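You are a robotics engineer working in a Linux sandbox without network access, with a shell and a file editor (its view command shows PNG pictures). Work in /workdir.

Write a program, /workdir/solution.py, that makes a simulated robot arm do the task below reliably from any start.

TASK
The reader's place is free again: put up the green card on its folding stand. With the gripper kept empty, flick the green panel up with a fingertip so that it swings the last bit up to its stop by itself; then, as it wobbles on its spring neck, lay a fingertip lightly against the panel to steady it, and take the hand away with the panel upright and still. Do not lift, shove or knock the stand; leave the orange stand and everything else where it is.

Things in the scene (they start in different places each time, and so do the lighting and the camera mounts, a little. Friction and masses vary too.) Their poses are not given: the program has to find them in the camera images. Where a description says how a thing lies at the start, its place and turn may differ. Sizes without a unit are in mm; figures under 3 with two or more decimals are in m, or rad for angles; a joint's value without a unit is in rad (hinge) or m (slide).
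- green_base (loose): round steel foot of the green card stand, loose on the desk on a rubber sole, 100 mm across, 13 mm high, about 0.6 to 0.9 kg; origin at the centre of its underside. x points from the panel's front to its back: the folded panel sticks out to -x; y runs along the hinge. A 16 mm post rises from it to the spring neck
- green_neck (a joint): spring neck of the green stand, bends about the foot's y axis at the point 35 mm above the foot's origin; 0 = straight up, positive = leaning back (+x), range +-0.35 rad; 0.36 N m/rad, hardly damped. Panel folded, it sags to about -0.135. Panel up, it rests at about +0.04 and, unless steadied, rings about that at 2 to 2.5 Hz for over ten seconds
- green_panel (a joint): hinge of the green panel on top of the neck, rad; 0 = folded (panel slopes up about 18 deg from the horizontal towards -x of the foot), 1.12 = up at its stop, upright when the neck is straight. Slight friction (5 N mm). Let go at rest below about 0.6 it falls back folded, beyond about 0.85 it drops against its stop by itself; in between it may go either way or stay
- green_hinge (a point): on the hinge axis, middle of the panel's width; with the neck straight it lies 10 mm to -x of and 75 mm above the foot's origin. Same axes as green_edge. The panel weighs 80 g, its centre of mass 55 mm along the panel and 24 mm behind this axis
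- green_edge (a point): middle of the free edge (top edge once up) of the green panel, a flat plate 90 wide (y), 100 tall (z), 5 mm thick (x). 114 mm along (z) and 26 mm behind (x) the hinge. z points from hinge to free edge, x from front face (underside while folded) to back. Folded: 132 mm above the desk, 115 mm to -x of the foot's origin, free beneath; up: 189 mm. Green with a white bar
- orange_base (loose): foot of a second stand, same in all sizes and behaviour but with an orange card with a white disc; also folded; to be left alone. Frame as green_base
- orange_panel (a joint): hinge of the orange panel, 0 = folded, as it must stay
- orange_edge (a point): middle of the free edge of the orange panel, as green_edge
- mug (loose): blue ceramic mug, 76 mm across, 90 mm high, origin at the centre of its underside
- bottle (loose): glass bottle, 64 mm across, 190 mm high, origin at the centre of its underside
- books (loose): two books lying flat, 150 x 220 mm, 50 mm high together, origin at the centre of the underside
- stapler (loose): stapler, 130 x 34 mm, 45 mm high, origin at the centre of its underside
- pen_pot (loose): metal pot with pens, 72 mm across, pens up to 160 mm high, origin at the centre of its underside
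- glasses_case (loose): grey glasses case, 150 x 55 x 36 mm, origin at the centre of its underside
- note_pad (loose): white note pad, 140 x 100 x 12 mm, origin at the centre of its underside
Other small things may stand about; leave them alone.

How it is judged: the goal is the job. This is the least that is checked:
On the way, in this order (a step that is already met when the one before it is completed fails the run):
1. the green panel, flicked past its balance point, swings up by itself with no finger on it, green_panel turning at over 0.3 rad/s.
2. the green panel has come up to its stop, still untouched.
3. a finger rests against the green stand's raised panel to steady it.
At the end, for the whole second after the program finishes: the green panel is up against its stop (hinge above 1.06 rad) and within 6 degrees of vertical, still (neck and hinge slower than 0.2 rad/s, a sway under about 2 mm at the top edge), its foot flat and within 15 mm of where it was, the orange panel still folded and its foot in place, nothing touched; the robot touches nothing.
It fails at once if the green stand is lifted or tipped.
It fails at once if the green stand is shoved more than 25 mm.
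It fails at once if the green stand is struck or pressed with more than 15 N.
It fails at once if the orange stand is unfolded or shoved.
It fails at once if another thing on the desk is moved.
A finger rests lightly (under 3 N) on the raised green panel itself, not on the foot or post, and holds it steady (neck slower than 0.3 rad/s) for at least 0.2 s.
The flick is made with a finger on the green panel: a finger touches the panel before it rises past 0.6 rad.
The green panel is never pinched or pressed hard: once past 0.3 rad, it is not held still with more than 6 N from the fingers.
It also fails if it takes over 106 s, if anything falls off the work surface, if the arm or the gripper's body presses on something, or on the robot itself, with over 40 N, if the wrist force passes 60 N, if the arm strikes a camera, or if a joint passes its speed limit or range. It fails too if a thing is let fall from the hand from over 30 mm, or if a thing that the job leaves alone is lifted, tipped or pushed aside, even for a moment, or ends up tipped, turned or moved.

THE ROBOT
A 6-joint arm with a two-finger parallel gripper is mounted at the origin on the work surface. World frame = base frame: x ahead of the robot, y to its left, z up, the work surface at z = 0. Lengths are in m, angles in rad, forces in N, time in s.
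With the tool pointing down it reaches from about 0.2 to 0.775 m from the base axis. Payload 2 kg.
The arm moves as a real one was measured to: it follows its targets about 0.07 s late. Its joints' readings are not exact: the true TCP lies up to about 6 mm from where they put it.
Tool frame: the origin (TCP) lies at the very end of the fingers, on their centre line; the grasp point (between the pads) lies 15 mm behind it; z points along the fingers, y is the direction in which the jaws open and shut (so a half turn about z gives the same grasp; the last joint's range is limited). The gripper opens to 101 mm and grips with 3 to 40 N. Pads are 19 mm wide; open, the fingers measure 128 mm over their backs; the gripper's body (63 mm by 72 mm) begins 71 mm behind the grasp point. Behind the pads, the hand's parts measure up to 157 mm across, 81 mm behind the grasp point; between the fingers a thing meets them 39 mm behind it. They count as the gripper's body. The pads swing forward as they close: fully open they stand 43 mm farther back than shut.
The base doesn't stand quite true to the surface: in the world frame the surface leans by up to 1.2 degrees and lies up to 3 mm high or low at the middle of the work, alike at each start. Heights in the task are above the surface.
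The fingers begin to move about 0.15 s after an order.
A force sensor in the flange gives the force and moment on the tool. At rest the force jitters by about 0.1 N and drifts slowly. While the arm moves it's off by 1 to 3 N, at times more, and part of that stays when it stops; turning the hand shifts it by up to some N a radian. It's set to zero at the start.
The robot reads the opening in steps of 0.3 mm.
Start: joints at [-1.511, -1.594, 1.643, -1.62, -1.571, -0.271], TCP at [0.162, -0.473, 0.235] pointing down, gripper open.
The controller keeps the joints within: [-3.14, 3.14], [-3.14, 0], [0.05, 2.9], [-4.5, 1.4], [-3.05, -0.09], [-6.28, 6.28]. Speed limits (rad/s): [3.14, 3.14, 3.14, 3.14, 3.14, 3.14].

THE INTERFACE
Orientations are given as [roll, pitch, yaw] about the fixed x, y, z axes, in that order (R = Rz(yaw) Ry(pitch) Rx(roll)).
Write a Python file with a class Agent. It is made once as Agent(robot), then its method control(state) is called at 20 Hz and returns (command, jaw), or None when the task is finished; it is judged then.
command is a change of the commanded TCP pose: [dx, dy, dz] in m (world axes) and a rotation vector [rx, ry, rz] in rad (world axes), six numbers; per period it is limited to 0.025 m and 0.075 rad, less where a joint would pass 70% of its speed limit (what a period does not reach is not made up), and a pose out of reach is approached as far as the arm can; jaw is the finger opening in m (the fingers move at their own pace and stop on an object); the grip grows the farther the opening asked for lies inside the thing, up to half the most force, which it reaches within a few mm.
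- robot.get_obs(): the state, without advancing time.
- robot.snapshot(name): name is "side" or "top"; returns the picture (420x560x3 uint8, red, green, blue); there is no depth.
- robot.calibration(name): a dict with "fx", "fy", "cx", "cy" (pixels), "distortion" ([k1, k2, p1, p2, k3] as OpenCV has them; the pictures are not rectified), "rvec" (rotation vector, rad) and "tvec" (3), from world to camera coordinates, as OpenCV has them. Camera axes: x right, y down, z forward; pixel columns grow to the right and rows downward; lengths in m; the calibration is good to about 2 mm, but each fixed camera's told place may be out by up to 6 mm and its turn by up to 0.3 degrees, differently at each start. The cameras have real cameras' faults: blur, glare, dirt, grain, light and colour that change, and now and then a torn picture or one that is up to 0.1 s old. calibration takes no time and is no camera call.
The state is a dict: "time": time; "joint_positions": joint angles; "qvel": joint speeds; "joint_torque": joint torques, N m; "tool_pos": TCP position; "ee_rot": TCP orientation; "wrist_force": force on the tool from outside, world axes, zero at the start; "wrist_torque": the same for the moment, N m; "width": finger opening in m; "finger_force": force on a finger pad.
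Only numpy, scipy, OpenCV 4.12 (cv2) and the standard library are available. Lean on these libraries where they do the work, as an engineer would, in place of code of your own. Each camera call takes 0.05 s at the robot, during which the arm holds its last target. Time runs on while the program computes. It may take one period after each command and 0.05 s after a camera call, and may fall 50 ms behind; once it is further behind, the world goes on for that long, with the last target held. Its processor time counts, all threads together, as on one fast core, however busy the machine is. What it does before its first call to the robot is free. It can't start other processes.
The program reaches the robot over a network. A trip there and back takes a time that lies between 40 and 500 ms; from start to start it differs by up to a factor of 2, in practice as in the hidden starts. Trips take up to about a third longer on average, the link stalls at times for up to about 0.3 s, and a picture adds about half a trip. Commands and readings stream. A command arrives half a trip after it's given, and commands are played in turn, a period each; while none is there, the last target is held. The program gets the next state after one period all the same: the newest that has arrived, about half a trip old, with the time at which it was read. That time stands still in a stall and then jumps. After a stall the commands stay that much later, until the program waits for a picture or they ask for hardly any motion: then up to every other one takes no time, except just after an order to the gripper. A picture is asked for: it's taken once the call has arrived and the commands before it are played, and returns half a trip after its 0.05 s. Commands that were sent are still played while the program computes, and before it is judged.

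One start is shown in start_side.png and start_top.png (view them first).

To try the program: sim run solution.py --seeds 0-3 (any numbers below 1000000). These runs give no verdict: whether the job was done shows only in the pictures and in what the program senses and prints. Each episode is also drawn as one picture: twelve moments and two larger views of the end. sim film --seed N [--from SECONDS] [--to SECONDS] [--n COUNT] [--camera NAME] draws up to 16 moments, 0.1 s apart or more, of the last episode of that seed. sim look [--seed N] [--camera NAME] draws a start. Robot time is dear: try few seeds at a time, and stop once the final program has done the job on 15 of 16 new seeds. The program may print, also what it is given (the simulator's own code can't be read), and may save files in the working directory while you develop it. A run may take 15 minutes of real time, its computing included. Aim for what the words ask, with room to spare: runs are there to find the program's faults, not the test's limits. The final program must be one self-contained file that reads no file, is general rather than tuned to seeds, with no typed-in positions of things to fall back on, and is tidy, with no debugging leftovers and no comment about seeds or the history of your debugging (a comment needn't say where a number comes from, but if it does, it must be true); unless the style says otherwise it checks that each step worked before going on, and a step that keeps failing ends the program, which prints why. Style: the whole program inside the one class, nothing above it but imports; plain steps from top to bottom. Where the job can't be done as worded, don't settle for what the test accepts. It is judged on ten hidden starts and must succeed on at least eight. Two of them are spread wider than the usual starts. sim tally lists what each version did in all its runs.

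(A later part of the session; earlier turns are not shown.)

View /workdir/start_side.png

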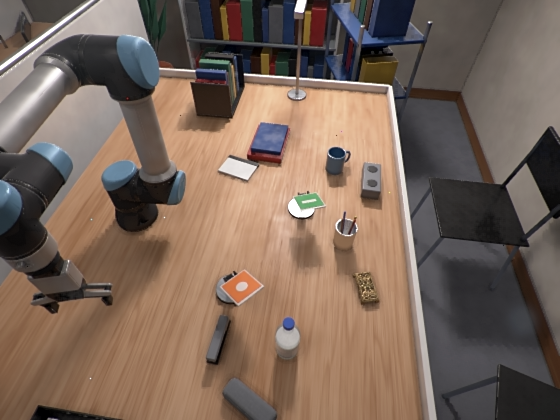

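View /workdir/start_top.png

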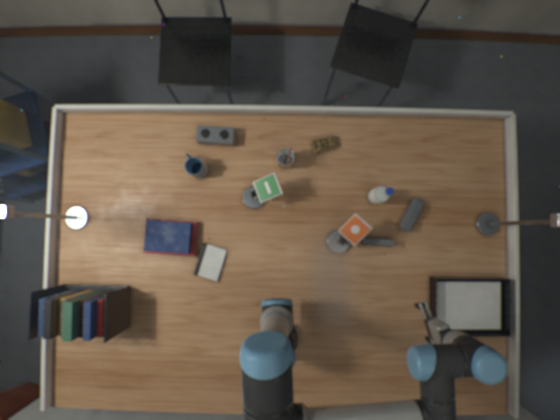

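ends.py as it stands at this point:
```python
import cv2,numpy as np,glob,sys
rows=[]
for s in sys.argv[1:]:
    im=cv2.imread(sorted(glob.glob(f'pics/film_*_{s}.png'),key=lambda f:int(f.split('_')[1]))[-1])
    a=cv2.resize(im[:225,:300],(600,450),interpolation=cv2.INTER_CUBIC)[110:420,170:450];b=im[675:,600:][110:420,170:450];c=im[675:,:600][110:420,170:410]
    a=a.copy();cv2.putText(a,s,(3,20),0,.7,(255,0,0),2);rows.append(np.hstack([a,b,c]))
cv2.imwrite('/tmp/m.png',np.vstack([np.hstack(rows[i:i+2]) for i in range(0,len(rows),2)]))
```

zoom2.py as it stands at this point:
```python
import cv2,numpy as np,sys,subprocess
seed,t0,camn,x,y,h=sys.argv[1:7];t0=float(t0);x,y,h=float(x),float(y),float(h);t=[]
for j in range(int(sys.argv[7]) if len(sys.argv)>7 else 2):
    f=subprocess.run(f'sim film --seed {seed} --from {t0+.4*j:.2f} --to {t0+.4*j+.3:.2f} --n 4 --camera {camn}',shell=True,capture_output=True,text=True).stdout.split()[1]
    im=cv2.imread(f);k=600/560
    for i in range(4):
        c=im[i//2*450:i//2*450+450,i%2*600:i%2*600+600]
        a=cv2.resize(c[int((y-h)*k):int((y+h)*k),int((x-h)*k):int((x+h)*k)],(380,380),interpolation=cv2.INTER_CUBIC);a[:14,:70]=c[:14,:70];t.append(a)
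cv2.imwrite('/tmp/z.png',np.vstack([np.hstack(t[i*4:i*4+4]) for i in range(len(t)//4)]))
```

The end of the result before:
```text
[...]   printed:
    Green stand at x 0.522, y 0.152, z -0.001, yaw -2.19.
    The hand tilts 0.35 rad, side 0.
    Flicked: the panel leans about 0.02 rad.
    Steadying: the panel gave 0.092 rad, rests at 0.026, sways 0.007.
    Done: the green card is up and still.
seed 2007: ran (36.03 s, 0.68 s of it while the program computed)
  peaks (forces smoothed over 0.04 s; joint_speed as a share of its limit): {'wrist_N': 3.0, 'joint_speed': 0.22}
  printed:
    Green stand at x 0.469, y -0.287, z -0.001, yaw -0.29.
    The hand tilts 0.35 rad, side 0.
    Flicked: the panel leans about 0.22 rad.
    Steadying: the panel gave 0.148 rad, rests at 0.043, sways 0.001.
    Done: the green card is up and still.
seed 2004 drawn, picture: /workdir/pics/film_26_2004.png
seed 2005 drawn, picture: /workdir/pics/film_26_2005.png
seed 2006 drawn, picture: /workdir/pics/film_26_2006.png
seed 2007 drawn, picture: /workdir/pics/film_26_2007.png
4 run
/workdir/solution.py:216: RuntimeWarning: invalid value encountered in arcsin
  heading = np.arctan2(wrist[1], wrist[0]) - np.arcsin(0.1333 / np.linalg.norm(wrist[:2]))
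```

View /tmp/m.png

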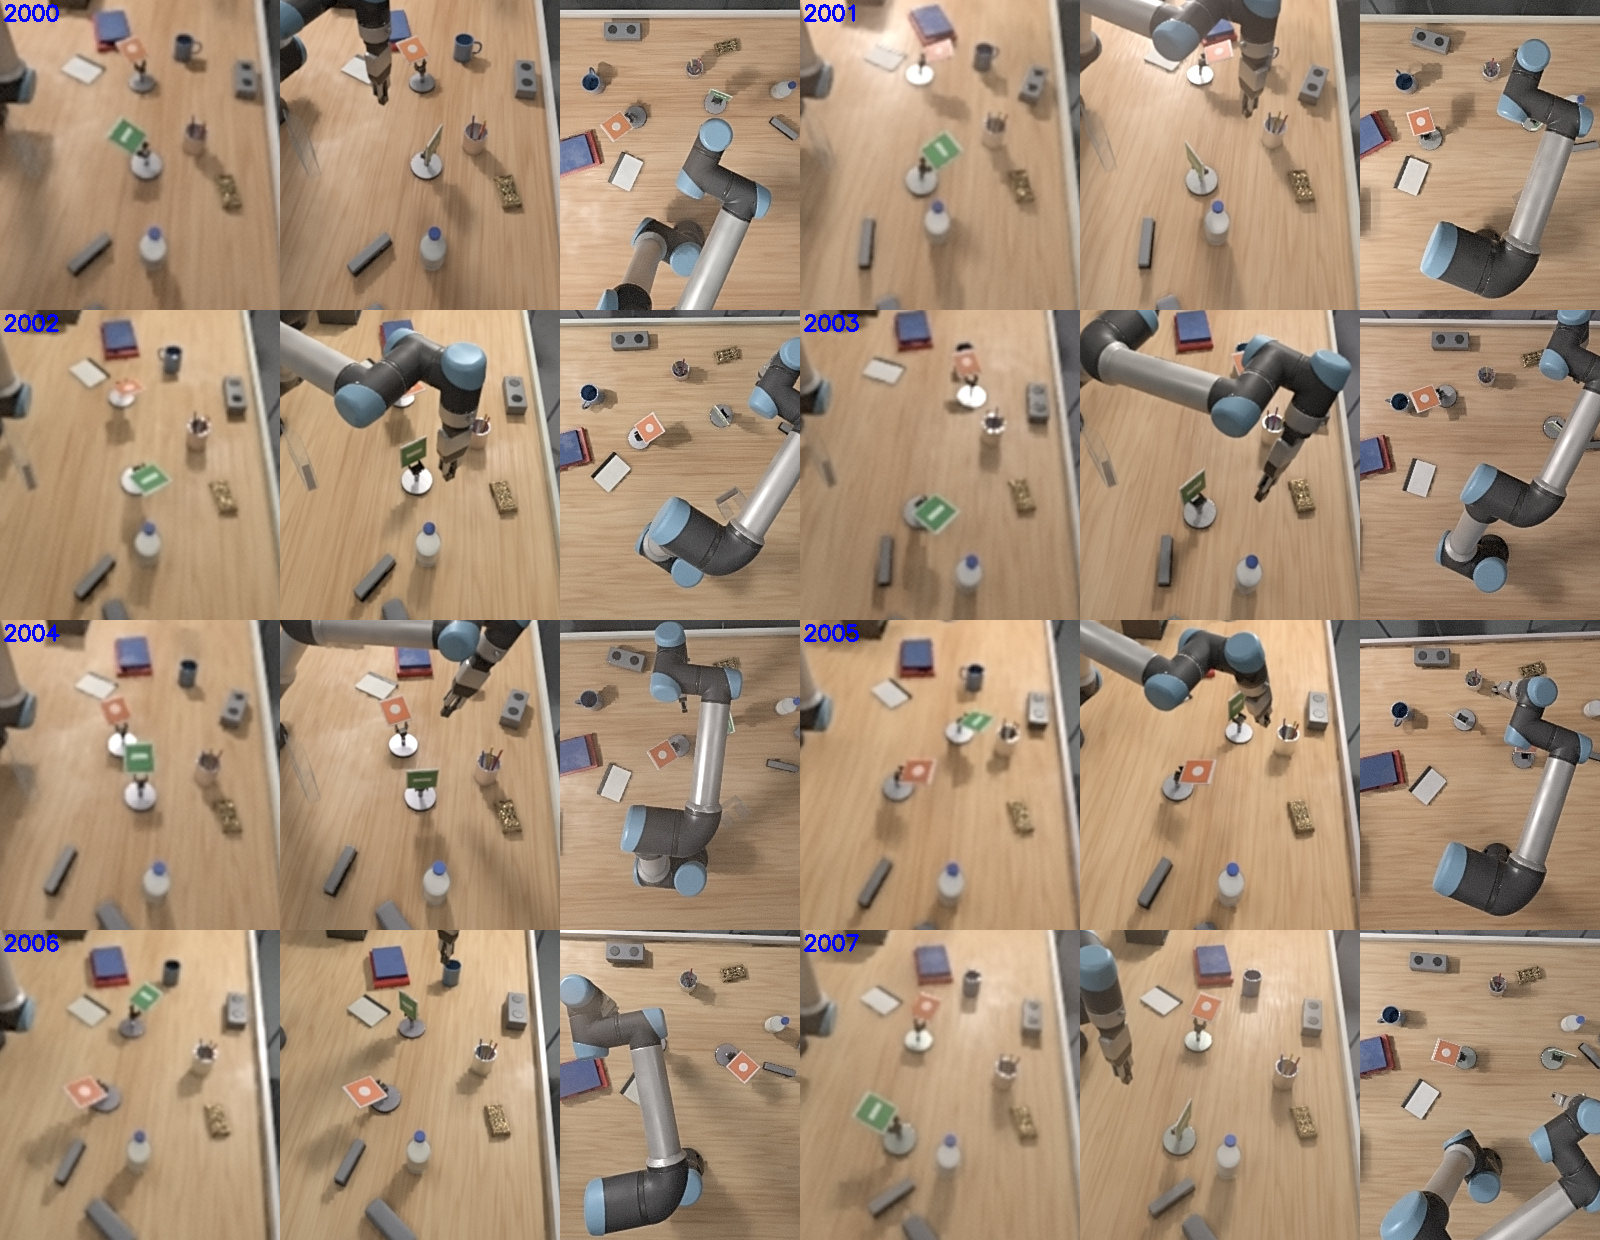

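```bash
cd /workdir; sim run solution.py --seeds 2008-2011; sim run solution.py --seeds 2012-2015; python3 ends.py $(seq 2008 2015); sim tally solution.py | tail -3
```

View /tmp/m.png

```text
seed 2008: ran (35.97 s, 0.69 s of it while the program computed)
  peaks (forces smoothed over 0.04 s; joint_speed as a share of its limit): {'wrist_N': 3.4, 'joint_speed': 0.35}
  printed:
    Green stand at x 0.626, y -0.299, z 0.000, yaw -1.59.
    The hand tilts 0.35 rad, side 0.
    Flicked: the panel leans about 0.12 rad.
    Steadying: the panel gave 0.130 rad, rests at 0.044, sways 0.001.
    Done: the green card is up and still.
seed 2009: ran (42.28 s, 0.64 s of it while the program computed)
  peaks (forces smoothed over 0.04 s; joint_speed as a share of its limit): {'wrist_N': 3.35, 'joint_speed': 0.41}
  printed:
    Green stand at x 0.474, y 0.080, z -0.002, yaw -1.09.
    The hand tilts 0.35 rad, side 1.
    Flicked: the panel leans about 0.04 rad.
    Steadying: the panel gave 0.096 rad, rests at 0.044, sways 0.002.
    Done: the green card is up and still.
seed 2010: ran (38.49 s, 0.65 s of it while the program computed)
  peaks (forces smoothed over 0.04 s; joint_speed as a share of its limit): {'wrist_N': 3.01, 'joint_speed': 0.7}
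  printed:
    Green stand at x 0.593, y 0.289, z 0.001, yaw 0.90.
    The hand tilts 0.35 rad, side 1.
    Flicked: the panel leans about 0.14 rad.
    Steadying: the panel gave 0.155 rad, rests at 0.046, sways 0.001.
    Done: the green card is up and still.
seed 2011: ran (35.27 s, 0.64 s of it while the program computed)
  peaks (forces smoothed over 0.04 s; joint_speed as a share of its limit): {'wrist_N': 2.99, 'joint_speed': 0.45}
  printed:
    Green stand at x 0.544, y -0.165, z 0.001, yaw 0.56.
    The hand tilts 0.35 rad, side 0.
    Flicked: the panel leans about 0.12 rad.
    Steadying: the panel gave 0.107 rad, rests at 0.051, sways 0.001.
    Done: the green card is up and still.
seed 2008 drawn, picture: /workdir/pics/film_30_2008.png
seed 2009 drawn, picture: /workdir/pics/film_30_2009.png
seed 2010 drawn, picture: /workdir/pics/film_30_2010.png
seed 2011 drawn, picture: /workdir/pics/film_30_2011.png
4 run
seed 2012: ran (41.04 s, 0.65 s of it while the program computed)
  peaks (forces smoothed over 0.04 s; joint_speed as a share of its limit): {'wrist_N': 3.33, 'joint_speed': 0.69}
  printed:
    Green stand at x 0.597, y 0.084, z 0.002, yaw 0.81.
    The hand tilts 0.35 rad, side 1.
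    Flicked: the panel leans about 0.04 rad.
    Steadying: the panel gave 0.132 rad, rests at 0.052, sways 0.001.
    Done: the green card is up and still.
seed 2013: ran (39.73 s, 0.74 s of it while the program computed)
  peaks (forces smoothed over 0.04 s; joint_speed as a share of its limit): {'wrist_N': 3.0, 'joint_speed': 0.24}
  printed:
    Green stand at x 0.576, y -0.174, z 0.002, yaw 0.09.
    The hand tilts 0.35 rad, side 0.
    Flicked: the panel leans about 0.14 rad.
    Steadying: the panel gave 0.130 rad, rests at 0.051, sways 0.001.
    Done: the green card is up and still.
seed 2014: ran (40.43 s, 0.63 s of it while the program computed)
  peaks (forces smoothed over 0.04 s; joint_speed as a share of its limit): {'wrist_N': 4.33, 'joint_speed': 0.58}
  printed:
    Green stand at x 0.524, y 0.267, z 0.001, yaw -2.41.
    The hand tilts 0.35 rad, side -0.5.
    Flicked: the panel leans about 0.17 rad.
    Steadying: the panel gave 0.115 rad, rests at 0.055, sways 0.001.
    Done: the green card is up and still.
seed 2015: ran (36.55 s, 0.71 s of it while the program computed)
  peaks (forces smoothed over 0.04 s; joint_speed as a share of its limit): {'wrist_N': 3.04, 'joint_speed': 0.25}
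  printed:
    Green stand at x 0.597, y -0.297, z 0.001, yaw 0.04.
    The hand tilts 0.35 rad, side 0.
    Flicked: the panel leans about -0.01 rad.
    Steadying: the panel gave 0.167 rad, rests at 0.046, sways 0.002.
    Done: the green card is up and still.
seed 2012 drawn, picture: /workdir/pics/film_34_2012.png
seed 2013 drawn, picture: /workdir/pics/film_34_2013.png
seed 2014 drawn, picture: /workdir/pics/film_34_2014.png
seed 2015 drawn, picture: /workdir/pics/film_34_2015.png
4 run
version 5, dev.py: 2 runs, on seeds 57,146; peak wrist force 4 N, highest fall 0 mm, largest shift of a thing to be left alone 0 mm
version 6, solution.py: 4 runs, on seeds 1000-1003; peak wrist force 4 N, highest fall 0 mm, largest shift of a thing to be left alone 0 mm
version 7, solution.py as it stands: 16 runs, on seeds 2000-2015; peak wrist force 4 N, highest fall 0 mm, largest shift of a thing to be left alone 0 mm
```

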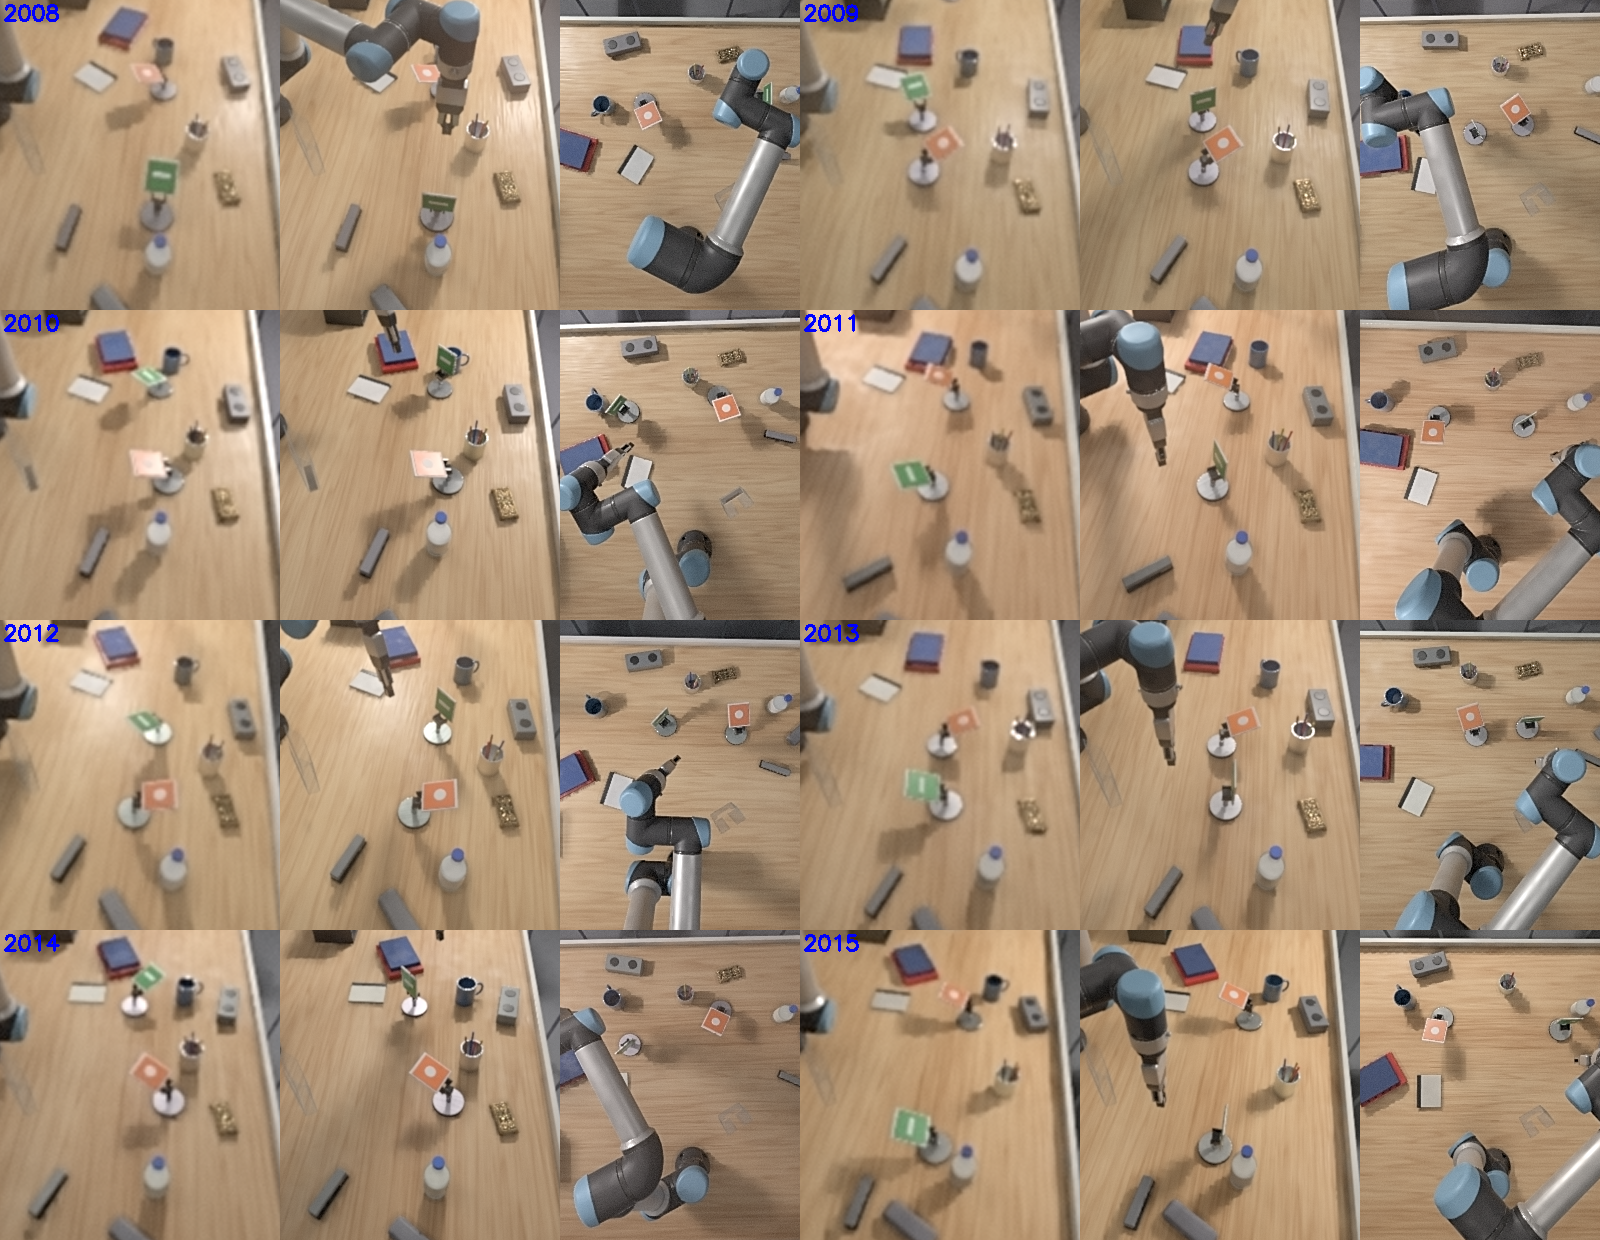

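```bash
cd /workdir; python3 zoom2.py 2015 10.6 side 305 275 50 4; cp /tmp/z.png /tmp/z1.png; python3 zoom2.py 2012 14.0 side 300 180 42 5
```

View /tmp/z1.png

View /tmp/z.png

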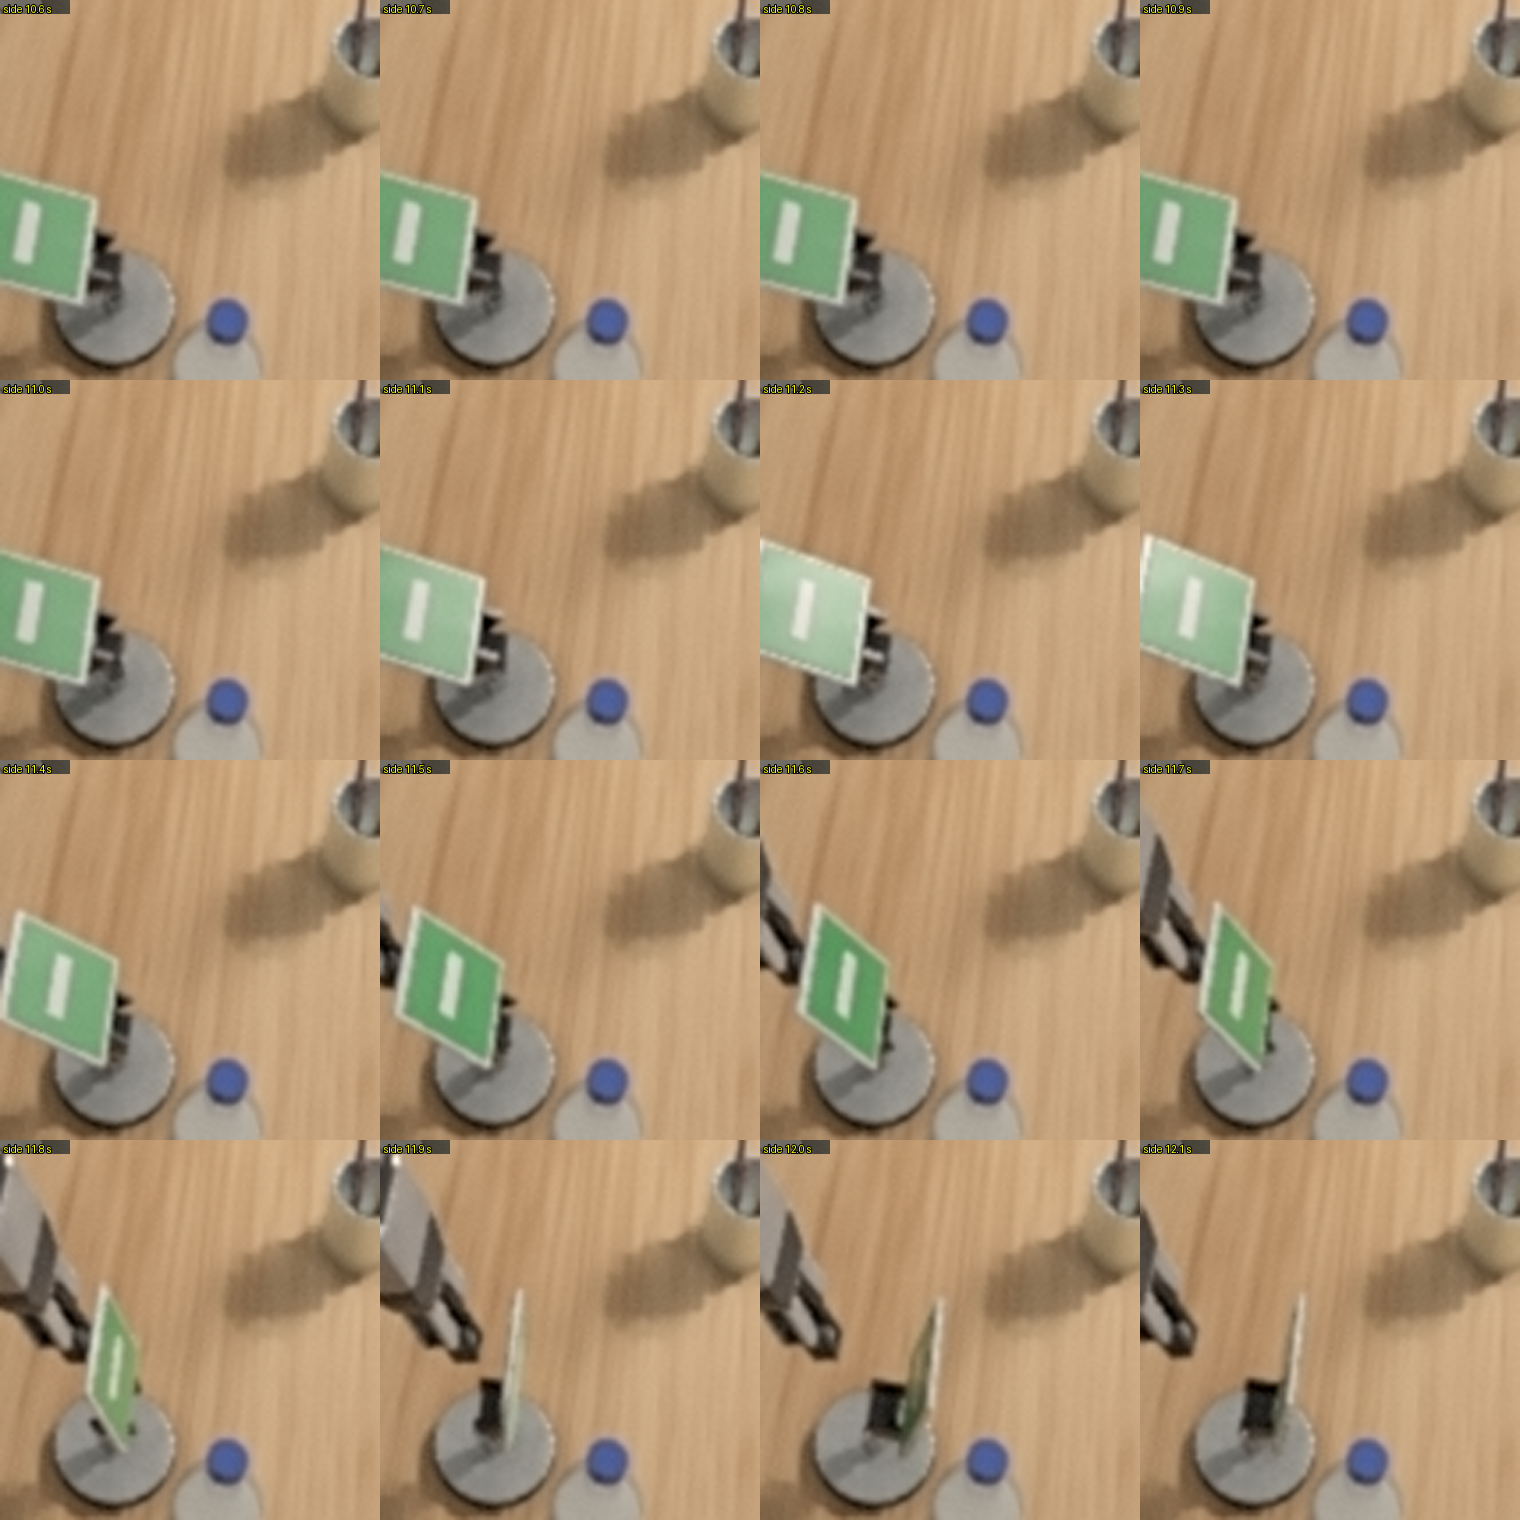

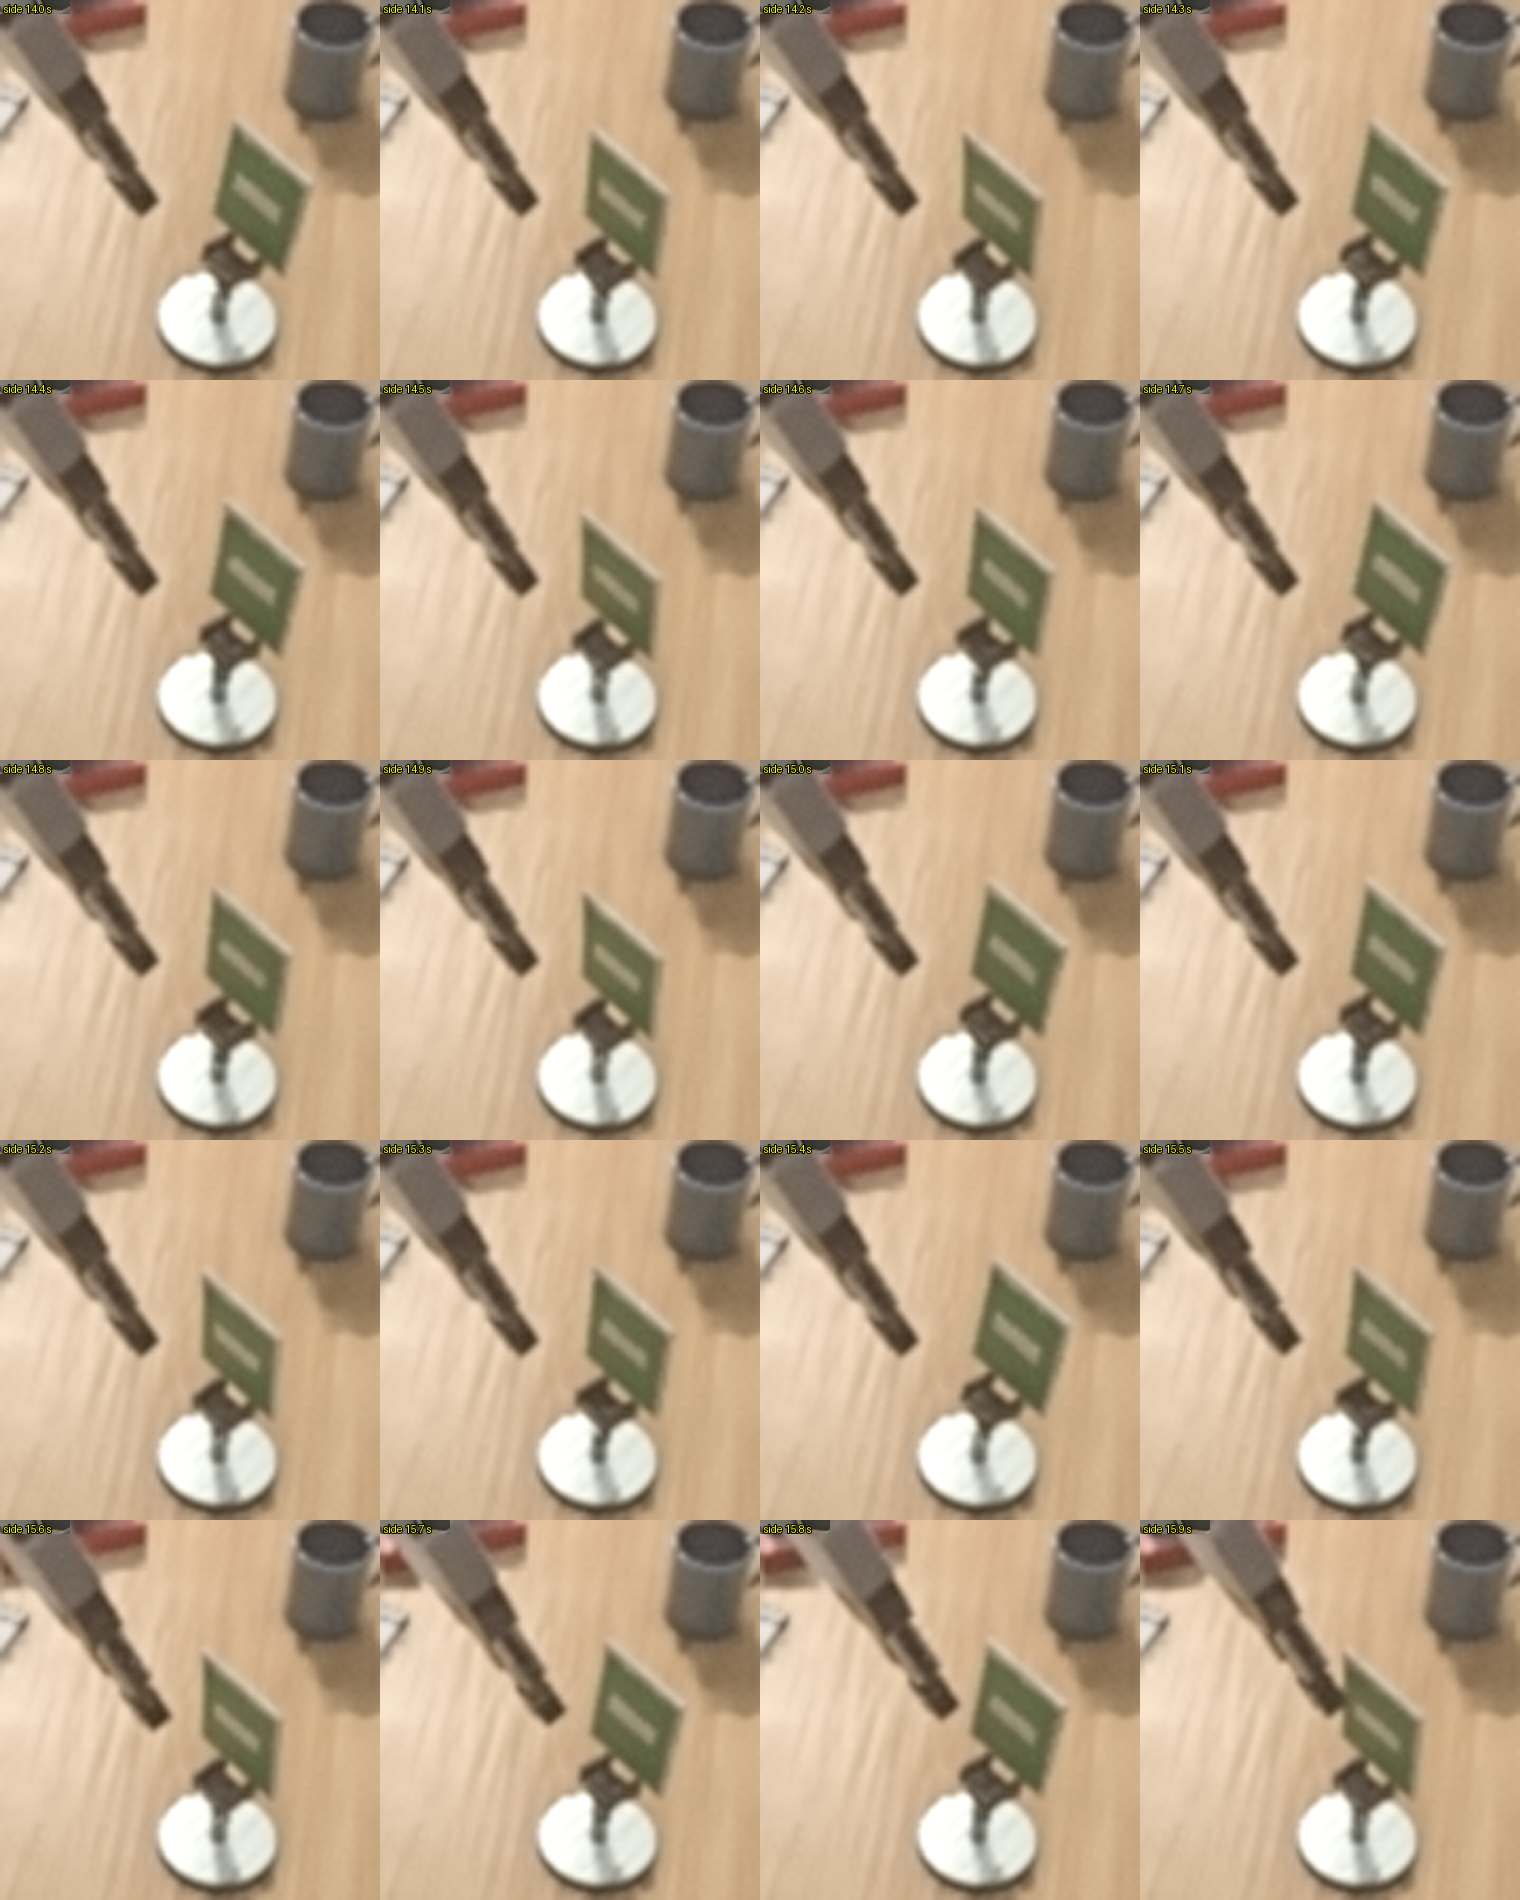

